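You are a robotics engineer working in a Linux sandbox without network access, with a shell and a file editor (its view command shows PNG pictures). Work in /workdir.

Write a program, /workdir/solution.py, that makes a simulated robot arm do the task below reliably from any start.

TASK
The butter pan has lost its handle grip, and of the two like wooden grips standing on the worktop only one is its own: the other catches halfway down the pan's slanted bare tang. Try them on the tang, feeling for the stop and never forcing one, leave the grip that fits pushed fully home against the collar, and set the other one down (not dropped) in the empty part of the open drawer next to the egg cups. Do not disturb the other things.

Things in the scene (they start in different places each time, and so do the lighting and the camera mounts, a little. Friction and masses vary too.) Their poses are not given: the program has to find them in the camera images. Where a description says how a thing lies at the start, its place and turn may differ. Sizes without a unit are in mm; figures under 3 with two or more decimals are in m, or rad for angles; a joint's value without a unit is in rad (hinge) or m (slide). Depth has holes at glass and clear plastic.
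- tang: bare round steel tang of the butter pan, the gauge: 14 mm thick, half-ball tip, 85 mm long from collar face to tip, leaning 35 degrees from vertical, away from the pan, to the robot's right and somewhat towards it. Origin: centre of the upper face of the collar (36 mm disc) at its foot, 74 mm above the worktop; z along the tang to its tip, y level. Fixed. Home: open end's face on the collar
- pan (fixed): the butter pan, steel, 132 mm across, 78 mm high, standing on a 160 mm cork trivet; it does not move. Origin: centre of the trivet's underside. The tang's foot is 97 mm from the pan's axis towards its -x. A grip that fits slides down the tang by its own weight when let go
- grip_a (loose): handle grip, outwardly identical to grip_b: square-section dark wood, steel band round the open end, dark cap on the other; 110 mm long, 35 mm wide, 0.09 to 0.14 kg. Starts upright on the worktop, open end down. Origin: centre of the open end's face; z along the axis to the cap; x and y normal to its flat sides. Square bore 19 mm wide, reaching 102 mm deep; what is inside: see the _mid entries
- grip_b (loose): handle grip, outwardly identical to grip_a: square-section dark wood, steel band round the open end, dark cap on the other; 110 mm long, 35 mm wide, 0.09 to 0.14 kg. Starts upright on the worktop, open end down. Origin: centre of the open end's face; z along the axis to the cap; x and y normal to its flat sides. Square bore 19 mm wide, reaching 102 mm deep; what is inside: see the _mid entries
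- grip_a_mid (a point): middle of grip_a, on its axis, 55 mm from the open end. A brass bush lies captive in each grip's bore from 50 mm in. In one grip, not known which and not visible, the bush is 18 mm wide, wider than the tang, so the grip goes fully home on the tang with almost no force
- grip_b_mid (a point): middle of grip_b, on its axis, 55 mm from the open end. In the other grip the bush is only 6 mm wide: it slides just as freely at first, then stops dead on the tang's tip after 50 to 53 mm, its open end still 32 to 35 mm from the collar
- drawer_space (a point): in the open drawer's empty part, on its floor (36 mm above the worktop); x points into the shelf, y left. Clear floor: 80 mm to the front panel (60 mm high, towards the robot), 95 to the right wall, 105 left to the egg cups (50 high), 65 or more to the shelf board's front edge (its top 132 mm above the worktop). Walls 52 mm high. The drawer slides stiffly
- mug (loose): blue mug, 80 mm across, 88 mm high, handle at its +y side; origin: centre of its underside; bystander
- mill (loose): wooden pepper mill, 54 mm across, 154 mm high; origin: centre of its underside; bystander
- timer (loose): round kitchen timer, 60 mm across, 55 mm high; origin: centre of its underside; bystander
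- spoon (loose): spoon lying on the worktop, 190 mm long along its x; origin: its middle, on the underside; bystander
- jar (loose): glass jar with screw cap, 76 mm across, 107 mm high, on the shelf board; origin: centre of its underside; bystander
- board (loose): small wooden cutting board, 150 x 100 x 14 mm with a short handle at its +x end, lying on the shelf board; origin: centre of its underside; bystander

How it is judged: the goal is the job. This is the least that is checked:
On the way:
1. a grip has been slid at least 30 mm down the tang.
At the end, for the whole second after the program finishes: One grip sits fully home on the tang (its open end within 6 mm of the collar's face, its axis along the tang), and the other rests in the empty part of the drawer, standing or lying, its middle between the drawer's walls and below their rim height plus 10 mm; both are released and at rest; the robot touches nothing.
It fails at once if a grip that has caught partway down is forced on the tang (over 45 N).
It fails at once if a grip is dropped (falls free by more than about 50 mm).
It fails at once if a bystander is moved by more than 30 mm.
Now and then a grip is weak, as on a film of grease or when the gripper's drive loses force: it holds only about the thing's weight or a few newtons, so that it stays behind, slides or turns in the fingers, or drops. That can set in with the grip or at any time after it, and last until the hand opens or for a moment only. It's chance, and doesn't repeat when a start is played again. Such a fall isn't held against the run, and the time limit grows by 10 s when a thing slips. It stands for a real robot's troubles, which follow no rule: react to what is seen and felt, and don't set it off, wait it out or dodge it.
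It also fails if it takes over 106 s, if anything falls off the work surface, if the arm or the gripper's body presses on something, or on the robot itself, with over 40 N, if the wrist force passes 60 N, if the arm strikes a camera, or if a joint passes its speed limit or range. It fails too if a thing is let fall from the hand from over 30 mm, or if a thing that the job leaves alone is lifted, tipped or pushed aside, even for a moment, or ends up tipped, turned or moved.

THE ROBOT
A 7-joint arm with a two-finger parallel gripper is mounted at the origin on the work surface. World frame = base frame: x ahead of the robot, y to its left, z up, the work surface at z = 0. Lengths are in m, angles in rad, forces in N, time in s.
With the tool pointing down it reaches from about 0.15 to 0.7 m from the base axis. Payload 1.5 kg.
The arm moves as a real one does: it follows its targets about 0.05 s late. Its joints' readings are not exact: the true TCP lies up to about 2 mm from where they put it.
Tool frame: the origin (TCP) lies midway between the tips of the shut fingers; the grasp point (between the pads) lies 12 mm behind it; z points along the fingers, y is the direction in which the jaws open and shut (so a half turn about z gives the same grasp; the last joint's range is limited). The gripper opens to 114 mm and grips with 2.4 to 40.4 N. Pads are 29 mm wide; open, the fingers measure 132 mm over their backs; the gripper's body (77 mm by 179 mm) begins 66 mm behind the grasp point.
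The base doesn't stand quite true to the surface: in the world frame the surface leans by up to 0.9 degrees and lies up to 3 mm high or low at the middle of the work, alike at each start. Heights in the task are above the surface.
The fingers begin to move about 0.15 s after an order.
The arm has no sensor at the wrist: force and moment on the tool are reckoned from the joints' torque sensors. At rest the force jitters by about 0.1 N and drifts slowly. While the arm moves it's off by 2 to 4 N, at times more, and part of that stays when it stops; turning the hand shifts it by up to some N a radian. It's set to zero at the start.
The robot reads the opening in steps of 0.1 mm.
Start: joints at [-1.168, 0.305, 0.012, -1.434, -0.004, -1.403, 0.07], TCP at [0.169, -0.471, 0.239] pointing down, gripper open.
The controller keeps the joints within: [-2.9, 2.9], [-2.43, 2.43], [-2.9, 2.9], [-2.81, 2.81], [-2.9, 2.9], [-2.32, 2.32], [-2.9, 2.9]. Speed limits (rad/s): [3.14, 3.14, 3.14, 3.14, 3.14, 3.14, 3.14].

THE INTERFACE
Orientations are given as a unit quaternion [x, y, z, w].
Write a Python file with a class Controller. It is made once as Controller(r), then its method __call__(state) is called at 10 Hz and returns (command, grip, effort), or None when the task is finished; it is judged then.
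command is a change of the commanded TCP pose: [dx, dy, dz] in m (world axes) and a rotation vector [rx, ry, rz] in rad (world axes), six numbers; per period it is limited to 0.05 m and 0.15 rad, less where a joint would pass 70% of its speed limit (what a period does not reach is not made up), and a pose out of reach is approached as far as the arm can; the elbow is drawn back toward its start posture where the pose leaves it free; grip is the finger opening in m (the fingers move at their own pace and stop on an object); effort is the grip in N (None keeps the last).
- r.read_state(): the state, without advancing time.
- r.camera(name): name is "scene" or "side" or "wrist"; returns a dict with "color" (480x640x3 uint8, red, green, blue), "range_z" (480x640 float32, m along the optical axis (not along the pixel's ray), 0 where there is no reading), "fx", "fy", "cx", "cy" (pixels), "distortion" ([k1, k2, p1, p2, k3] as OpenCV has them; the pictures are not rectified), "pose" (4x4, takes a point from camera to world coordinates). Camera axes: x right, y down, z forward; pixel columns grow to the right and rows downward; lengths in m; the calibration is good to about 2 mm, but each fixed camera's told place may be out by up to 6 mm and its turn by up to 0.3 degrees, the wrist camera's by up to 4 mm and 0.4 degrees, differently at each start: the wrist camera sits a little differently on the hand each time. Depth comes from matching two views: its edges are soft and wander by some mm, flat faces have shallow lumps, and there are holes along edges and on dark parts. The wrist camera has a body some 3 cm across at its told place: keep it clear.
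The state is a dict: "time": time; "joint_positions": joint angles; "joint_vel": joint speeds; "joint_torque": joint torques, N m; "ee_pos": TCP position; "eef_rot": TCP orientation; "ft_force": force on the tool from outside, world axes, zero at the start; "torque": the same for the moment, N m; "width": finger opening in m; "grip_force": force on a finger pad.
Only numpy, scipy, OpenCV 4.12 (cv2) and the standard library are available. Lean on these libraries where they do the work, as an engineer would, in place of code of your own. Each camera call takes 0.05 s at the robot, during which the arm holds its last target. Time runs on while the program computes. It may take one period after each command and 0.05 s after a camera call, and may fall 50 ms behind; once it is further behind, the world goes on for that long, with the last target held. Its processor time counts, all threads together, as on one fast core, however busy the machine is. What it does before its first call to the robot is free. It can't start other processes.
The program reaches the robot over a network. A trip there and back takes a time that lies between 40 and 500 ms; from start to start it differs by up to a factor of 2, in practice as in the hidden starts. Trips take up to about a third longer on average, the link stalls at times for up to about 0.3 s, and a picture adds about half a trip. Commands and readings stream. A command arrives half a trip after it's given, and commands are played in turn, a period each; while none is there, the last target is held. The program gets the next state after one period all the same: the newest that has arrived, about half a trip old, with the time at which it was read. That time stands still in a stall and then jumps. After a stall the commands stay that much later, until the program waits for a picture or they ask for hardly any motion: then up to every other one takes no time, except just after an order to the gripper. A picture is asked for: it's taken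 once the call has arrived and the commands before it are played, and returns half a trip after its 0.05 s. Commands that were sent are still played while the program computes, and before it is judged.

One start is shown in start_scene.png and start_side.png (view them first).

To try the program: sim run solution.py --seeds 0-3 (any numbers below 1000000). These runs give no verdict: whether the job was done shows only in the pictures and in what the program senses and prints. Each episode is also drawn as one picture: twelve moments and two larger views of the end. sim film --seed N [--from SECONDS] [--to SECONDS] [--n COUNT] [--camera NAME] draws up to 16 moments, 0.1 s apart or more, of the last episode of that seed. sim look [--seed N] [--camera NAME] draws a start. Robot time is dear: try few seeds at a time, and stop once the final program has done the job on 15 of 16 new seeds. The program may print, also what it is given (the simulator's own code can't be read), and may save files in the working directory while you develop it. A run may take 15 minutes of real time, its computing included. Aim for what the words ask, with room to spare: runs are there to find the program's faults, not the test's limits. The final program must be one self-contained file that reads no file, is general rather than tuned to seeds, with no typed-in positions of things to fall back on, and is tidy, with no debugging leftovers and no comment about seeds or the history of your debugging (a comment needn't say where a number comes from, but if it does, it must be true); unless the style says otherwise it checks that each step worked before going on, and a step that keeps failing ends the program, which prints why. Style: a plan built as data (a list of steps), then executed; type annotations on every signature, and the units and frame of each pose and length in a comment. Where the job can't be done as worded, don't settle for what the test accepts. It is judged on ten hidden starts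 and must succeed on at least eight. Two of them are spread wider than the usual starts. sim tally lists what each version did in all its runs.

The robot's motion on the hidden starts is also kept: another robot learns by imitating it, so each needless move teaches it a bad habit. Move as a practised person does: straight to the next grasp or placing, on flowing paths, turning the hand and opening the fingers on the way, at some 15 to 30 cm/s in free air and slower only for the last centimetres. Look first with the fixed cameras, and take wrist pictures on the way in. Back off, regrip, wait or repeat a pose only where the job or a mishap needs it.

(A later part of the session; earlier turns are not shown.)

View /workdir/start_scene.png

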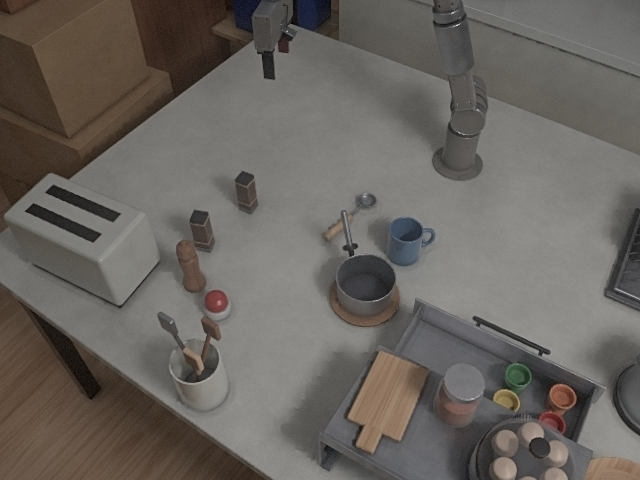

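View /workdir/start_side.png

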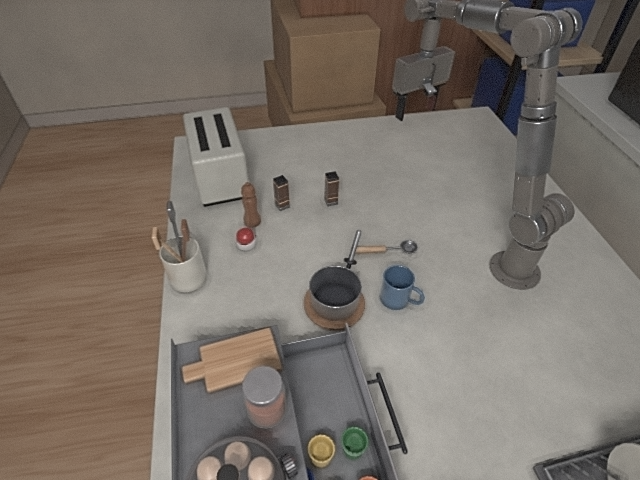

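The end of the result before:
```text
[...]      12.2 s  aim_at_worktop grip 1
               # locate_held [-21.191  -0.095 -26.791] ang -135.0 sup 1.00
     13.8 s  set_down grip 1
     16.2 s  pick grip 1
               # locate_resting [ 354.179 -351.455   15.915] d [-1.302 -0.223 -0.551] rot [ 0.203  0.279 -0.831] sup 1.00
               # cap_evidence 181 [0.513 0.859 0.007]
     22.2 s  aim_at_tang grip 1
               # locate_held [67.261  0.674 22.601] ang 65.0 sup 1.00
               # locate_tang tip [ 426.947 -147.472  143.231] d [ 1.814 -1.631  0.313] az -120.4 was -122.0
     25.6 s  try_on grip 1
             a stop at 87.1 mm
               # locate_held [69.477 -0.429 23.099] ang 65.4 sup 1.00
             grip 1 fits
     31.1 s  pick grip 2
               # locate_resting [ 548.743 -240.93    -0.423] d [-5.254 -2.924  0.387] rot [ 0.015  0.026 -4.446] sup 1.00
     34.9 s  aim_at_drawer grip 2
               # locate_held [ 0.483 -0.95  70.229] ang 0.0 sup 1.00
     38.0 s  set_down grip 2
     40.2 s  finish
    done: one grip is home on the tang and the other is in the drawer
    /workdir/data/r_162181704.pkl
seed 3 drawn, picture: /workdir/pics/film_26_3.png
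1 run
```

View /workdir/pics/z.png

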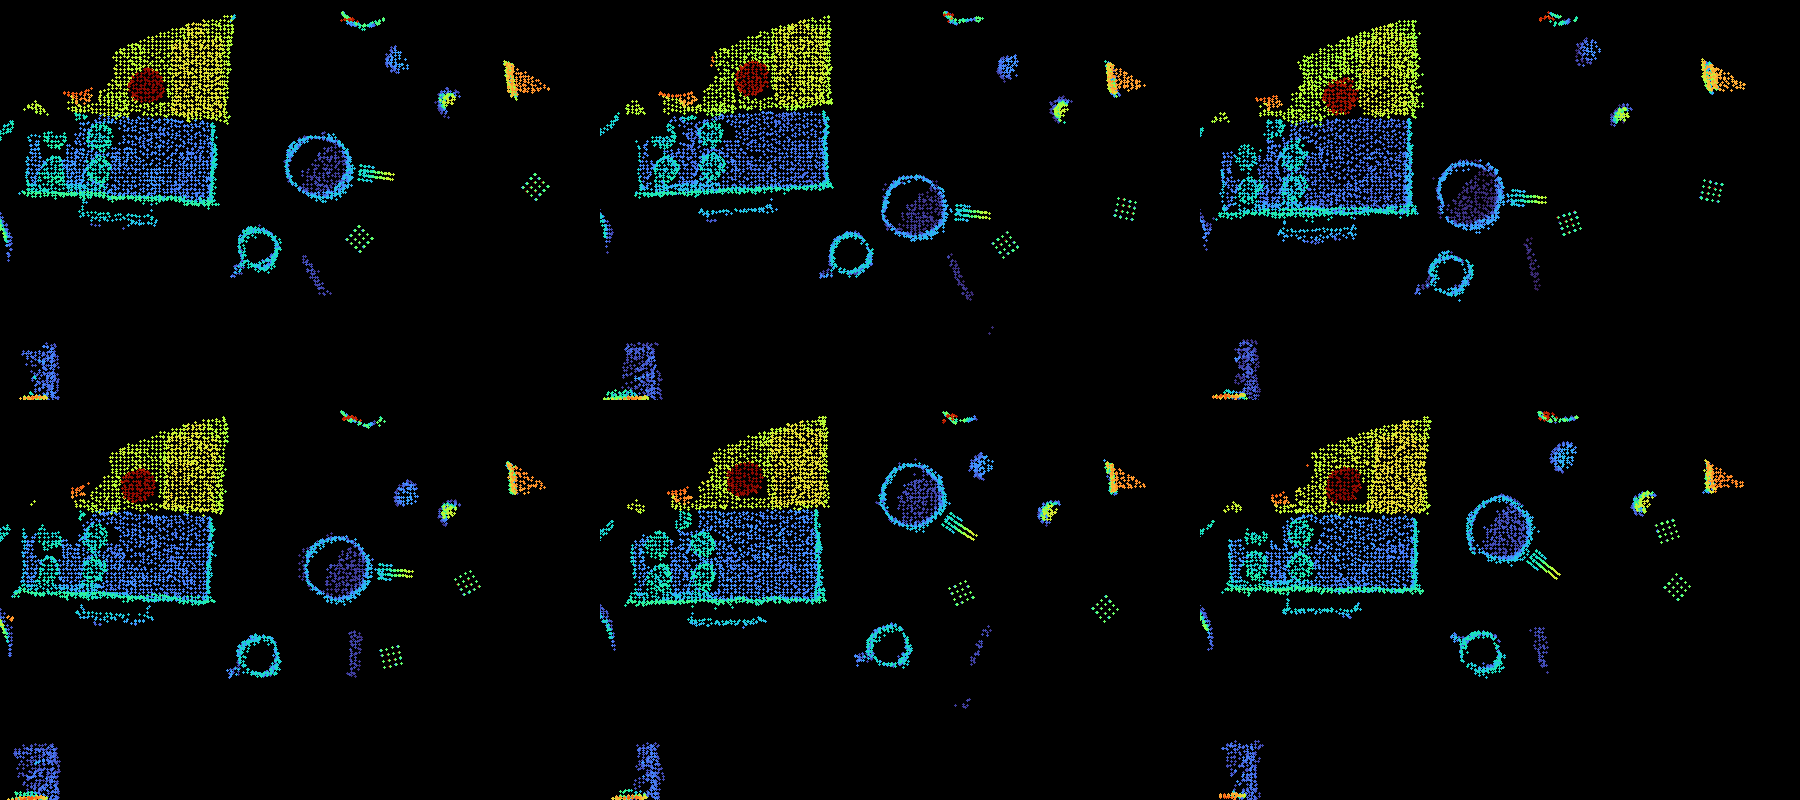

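```bash
cd /workdir; cat > dev/inj.sh <<'E'
#!/bin/bash
# seed step tick mode
cd /workdir; f=dev/run_$1_$2_$3_$4.py; cat solution.py dev/tail.py > $f
cat >> $f <<F
np.set_printoptions(precision=2,suppress=True)
def _inj(s,st,out):
    k=s.stack(); s.n=getattr(s,'n',0)
    if s.n>=$3 or (len(k)>1 and k[1]=='$2'): s.n+=1
    if s.n==$3+1: print('   INJECT $4 at',st['time'],st['ee_pos']); s.on=True
    if out[1]>0.03: s.on=False
    if getattr(s,'on',False):
        if '$4'=='drop' and s.n<=$3+2: return out[0],0.042,out[2]
        if '$4'=='weak': return out[0],out[1],2.4
    return out
Controller.inject=_inj
F
sim run $f --seeds $1 > dev/out_$1_$2_$3_$4.txt; rm $f
E
chmod +x dev/inj.sh; rm -f dev/out_*; dev/inj.sh 5 aim_at_drawer 2 drop; dev/inj.sh 5 aim_at_drawer 15 drop;  dev/inj.sh 1 try_on 2 weak; dev/inj.sh 3 try_on 22 drop; dev/inj.sh 4 aim_at_drawer 22 drop; tail -n 60 dev/out_* | cut -c1-170
```

```text
==> dev/out_1_try_on_2_weak.txt <==
seed 1: ran (48.66 s, 2.74 s of it while the program computed)
  peaks (forces smoothed over 0.04 s; joint_speed as a share of its limit): {'wrist_N': 21.37, 'joint_speed': 0.29}
  printed:
      0.0 s  survey
      0.6 s  pick grip 1
               # locate_resting [ 403.09 -211.54   -2.28] d [-6.91 -1.54 -0.08] rot [-0.   -0.02  2.32] sup 1.00
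      5.5 s  aim_at_tang grip 1
             failed: the grip slipped out of the fingers
      6.5 s  search grip 1
             found with its middle at [ 0.4  -0.21  0.05] m
      7.3 s  pick grip 1
               # locate_resting [ 400.01 -207.37   -2.05] d [-0.03  5.23  1.21] rot [ 0.06 -2.85 -1.97] sup 1.00
     10.6 s  aim_at_tang grip 1
               # locate_held [ 0.77 -2.05 70.32] ang -0.0 sup 0.98
               # locate_tang tip [ 465.86 -170.66  144.  ] d [-3.31  3.99  2.09] az -95.2 was -96.0
     12.7 s  try_on grip 1
       INJECT weak at 13.0167 [ 0.44 -0.24  0.23]
             no stop at 96.1 mm
               # locate_held [ 4.7  -1.81 28.44] ang 4.8 sup 0.67
     19.1 s  inspect grip 1
               # locate_resting [ 468.78 -138.05  103.25] d [0.14 2.38 1.47] rot [ 6.92 -2.64  0.52] sup 1.00
             it rests 52.2 mm down the tang
             grip 1 catches
     20.8 s  pick grip 1
               # locate_resting [ 469.08 -138.33  103.71] d [ 0.3  -0.28 -2.25] rot [-0.18  0.77 -1.39] sup 0.97
     23.9 s  aim_at_drawer grip 1
               # locate_held [ 0.28 -0.61 70.88] ang -0.2 sup 1.00
     27.9 s  set_down grip 1
     30.1 s  pick grip 2
               # locate_resting [ 475.01 -448.46   -4.25] d [-6.99  1.52 -0.13] rot [-0.01 -0.05  4.32] sup 1.00
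     36.3 s  aim_at_tang grip 2
               # locate_held [-0.28 -2.02 69.76] ang -0.2 sup 1.00
               # locate_tang tip [ 466.41 -170.47  144.06] d [ 0.54  0.2  -0.43] az -95.1 was -95.2
     38.4 s  try_on grip 2
             a stop at 84.9 mm
               # locate_held [-0.29 -1.93 69.73] ang -0.2 sup 1.00
             grip 2 fits
     45.4 s  finish
    done: one grip is home on the tang and the other is in the drawer
    /workdir/data/r_414014989.pkl
seed 1 drawn, picture: /workdir/pics/film_29_1.png
1 run

==> dev/out_3_try_on_22_drop.txt <==
seed 3: ran (37.93 s, 2.18 s of it while the program computed)
  peaks (forces smoothed over 0.04 s; joint_speed as a share of its limit): {'wrist_N': 58.66, 'joint_speed': 0.45}
  printed:
      0.0 s  survey
      0.5 s  pick grip 1
               # locate_resting [ 490.3  -459.4    -2.76] d [-3.69 -5.4  -0.51] rot [-0.01 -0.02  3.85] sup 1.00
      5.1 s  aim_at_tang grip 1
               # locate_held [ 0.76 -0.58 69.48] ang -0.1 sup 1.00
               # locate_tang tip [ 426.68 -147.55  144.17] d [ 1.55 -1.71  1.25] az -120.1 was -122.0
      7.5 s  try_on grip 1
       INJECT drop at 9.8833 [ 0.41 -0.17  0.18]
             a stop at 47.8 mm
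             grip 1 catches
     10.9 s  aim_at_drawer grip 1
             failed: the grip slipped out of the fingers
     11.5 s  search grip 1
             found with its middle at [ 0.44 -0.12  0.05] m
     12.2 s  pick grip 1
               # locate_resting [461.5  -85.04  40.13] d [27.47 37.53 44.34] rot [ 36.15   0.03 -83.27] sup 0.52
               # cap_evidence -164 [-0.3  -0.5   0.81]
               # locate_resting [ 420.28 -153.44  150.63] d [ -8.29 -12.99  19.29] rot [-0.21  0.27  0.21] sup 0.88
               # cap_evidence 21 [ 0.29  0.5  -0.81]
     18.0 s  aim_at_drawer grip 1
             failed: the grip slipped out of the fingers
     20.2 s  search grip 1
             failed: the grip is not to be seen; the arm may be hiding it
     20.9 s  search grip 1
             found with its middle at [ 0.44 -0.13  0.12] m
     25.5 s  inspect grip 1
               # locate_resting [ 449.77 -106.13   73.55] d [-2.68 -3.08 -1.28] rot [-0.12  0.   -0.92] sup 1.00
             it rests 86.7 mm down the tang
             grip 1 fits
     25.8 s  pick grip 2
               # locate_resting [ 548.82 -241.29   -0.45] d [-5.17 -3.28 -1.71] rot [ 0.02  0.03 -5.33] sup 1.00
     29.4 s  aim_at_drawer grip 2
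               # locate_held [ 0.45 -0.18 69.71] ang -0.0 sup 1.00
     32.5 s  set_down grip 2
     34.7 s  finish
    done: one grip is home on the tang and the other is in the drawer
    /workdir/data/r_476241438.pkl
seed 3 drawn, picture: /workdir/pics/film_30_3.png
1 run

==> dev/out_4_aim_at_drawer_22_drop.txt <==
seed 4: ran (24.99 s, 1.19 s of it while the program computed)
  peaks (forces smoothed over 0.04 s; joint_speed as a share of its limit): {'wrist_N': 13.47, 'joint_speed': 0.39}
  printed:
      0.0 s  survey
      0.9 s  pick grip 1
               # locate_resting [ 530.13 -336.54   -6.26] d [-3.87 -2.57 -1.67] rot [-0.01  0.07 -6.73] sup 1.00
      5.9 s  aim_at_tang grip 1
               # locate_held [ 0.34  0.12 70.34] ang 0.0 sup 1.00
               # locate_tang tip [ 552.2  -214.22  140.46] d [-0.2   5.98  0.16] az -94.7 was -93.9
      8.0 s  try_on grip 1
             a stop at 85.4 mm
               # locate_held [ 0.2   0.14 70.38] ang -0.1 sup 1.00
             grip 1 fits
     14.1 s  pick grip 2
               # locate_resting [ 383.52 -183.04   -5.01] d [-2.48 -1.06 -0.16] rot [-0.    0.04 -3.63] sup 1.00
     18.4 s  aim_at_drawer grip 2
       INJECT drop at 20.5583 [0.5 0.1 0.2]
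             failed: the grip slipped out of the fingers
     21.7 s  search grip 2
               # cap_evidence -64 [-0.43 -0.9   0.01]
               # cap_evidence -106 [-0.43 -0.9   0.01]
             found with its middle at [0.6  0.33 0.05] m
     22.6 s  finish
    done: one grip is home on the tang and the other is in the drawer
    /workdir/data/r_517843130.pkl
seed 4 drawn, picture: /workdir/pics/film_31_4.png
1 run

==> dev/out_5_aim_at_drawer_15_drop.txt <==
seed 5: ran (57.37 s, 3.42 s of it while the program computed)
  peaks (forces smoothed over 0.04 s; joint_speed as a share of its limit): {'wrist_N': 22.85, 'joint_speed': 0.68}
  printed:
      0.0 s  survey
      0.8 s  pick grip 1
               # locate_resting [ 506.46 -130.19   -2.82] d [-7.54 -8.18 -0.38] rot [-0.01 -0.05  5.75] sup 1.00
      5.9 s  aim_at_tang grip 1
               # locate_held [ 0.96  0.76 69.95] ang -0.0 sup 0.98
               # locate_tang tip [ 626.41 -146.2   140.76] d [-0.22 -0.02 -0.38] az -123.8 was -123.7
      7.9 s  try_on grip 1
             a stop at 53.7 mm
             grip 1 catches
     11.4 s  aim_at_drawer grip 1
       INJECT drop at 13.0333 [ 0.6  -0.15  0.27]
             failed: the grip slipped out of the fingers
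     14.0 s  search grip 1
               # cap_evidence 80 [-0.86  0.51  0.  ]
               # cap_evidence 63 [-0.86  0.51  0.  ]
             found with its middle at [0.51 0.1  0.02] m
     14.8 s  pick grip 1
               # locate_resting [554.24  74.02  15.7 ] d [-1.74 -2.82 -0.26] rot [-7.84  4.91 -1.47] sup 0.98
               # cap_evidence 215 [-0.85  0.53  0.01]
               # locate_resting [549.77  78.44  21.07] d [-4.47  4.42  1.39] rot [-0.89  0.23  0.22] sup 0.98
               # cap_evidence 204 [-0.85  0.53  0.  ]
     22.2 s  aim_at_drawer grip 1
             failed: there is no room or reach to set the grip down
     22.2 s  aim_at_worktop grip 1
               # locate_held [-21.58   1.83 -28.87] ang -135.1 sup 0.96
     25.0 s  set_down grip 1
     27.3 s  pick grip 1
               # locate_resting [335.27 192.98  21.63] d [ 3.37 -6.2   0.35] rot [-0.08 -0.23  0.4 ] sup 1.00
               # cap_evidence 211 [-0.87  0.49 -0.  ]
     34.1 s  aim_at_drawer grip 1
               # locate_held [51.3   0.48 46.16] ang 44.9 sup 0.93
     37.2 s  set_down grip 1
     39.9 s  pick grip 2
               # locate_resting [ 478.38 -418.88   -5.66] d [-3.62 -8.89 -0.48] rot [ 0.    0.01 -0.62] sup 1.00
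     45.8 s  aim_at_tang grip 2
               # locate_held [-0.19  1.55 69.42] ang -0.3 sup 1.00
               # locate_tang tip [ 626.56 -146.43  140.56] d [ 0.15 -0.22 -0.22] az -123.8 was -123.8
     48.0 s  try_on grip 2
             a stop at 85.6 mm
               # locate_held [-0.47  1.77 69.28] ang -0.4 sup 1.00
             grip 2 fits
     54.0 s  finish
    done: one grip is home on the tang and the other is in the drawer
    /workdir/data/r_322930565.pkl
seed 5 drawn, picture: /workdir/pics/film_28_5.png
1 run

==> dev/out_5_aim_at_drawer_2_drop.txt <==
seed 5: ran (35.62 s, 1.56 s of it while the program computed)
  peaks (forces smoothed over 0.04 s; joint_speed as a share of its limit): {'wrist_N': 21.28, 'joint_speed': 0.41}
  printed:
      0.0 s  survey
      0.8 s  pick grip 1
               # locate_resting [ 506.39 -130.36   -2.75] d [-7.61 -8.36 -0.33] rot [-0.01 -0.06  6.23] sup 1.00
      5.8 s  aim_at_tang grip 1
               # locate_held [ 0.93  1.02 70.05] ang 0.0 sup 0.98
               # locate_tang tip [ 625.59 -146.85  140.08] d [-1.05 -0.66 -1.08] az -124.0 was -123.7
      7.8 s  try_on grip 1
             a stop at 53.6 mm
             grip 1 catches
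     11.4 s  aim_at_drawer grip 1
       INJECT drop at 11.6917 [ 0.62 -0.15  0.16]
               # locate_held [13.69  7.53 93.73] ang 8.3 sup 0.82
             the grip's open end has moved 28 mm in the hand
               # locate_held [13.73  7.5  93.57] ang 8.3 sup 0.84
     16.2 s  set_down grip 1
     18.4 s  pick grip 2
               # locate_resting [ 478.37 -418.88   -5.62] d [-3.63 -8.89 -0.44] rot [ 0.    0.01 -0.66] sup 1.00
     24.0 s  aim_at_tang grip 2
               # locate_held [ 1.7   1.   74.15] ang 2.4 sup 0.98
               # locate_tang tip [ 626.89 -146.39  140.75] d [1.3  0.46 0.67] az -123.7 was -124.0
     26.2 s  try_on grip 2
             a stop at 85.6 mm
               # locate_held [ 1.52  0.88 74.1 ] ang 2.3 sup 0.98
             grip 2 fits
     32.4 s  finish
    done: one grip is home on the tang and the other is in the drawer
    /workdir/data/r_247089985.pkl
seed 5 drawn, picture: /workdir/pics/film_27_5.png
1 run
```

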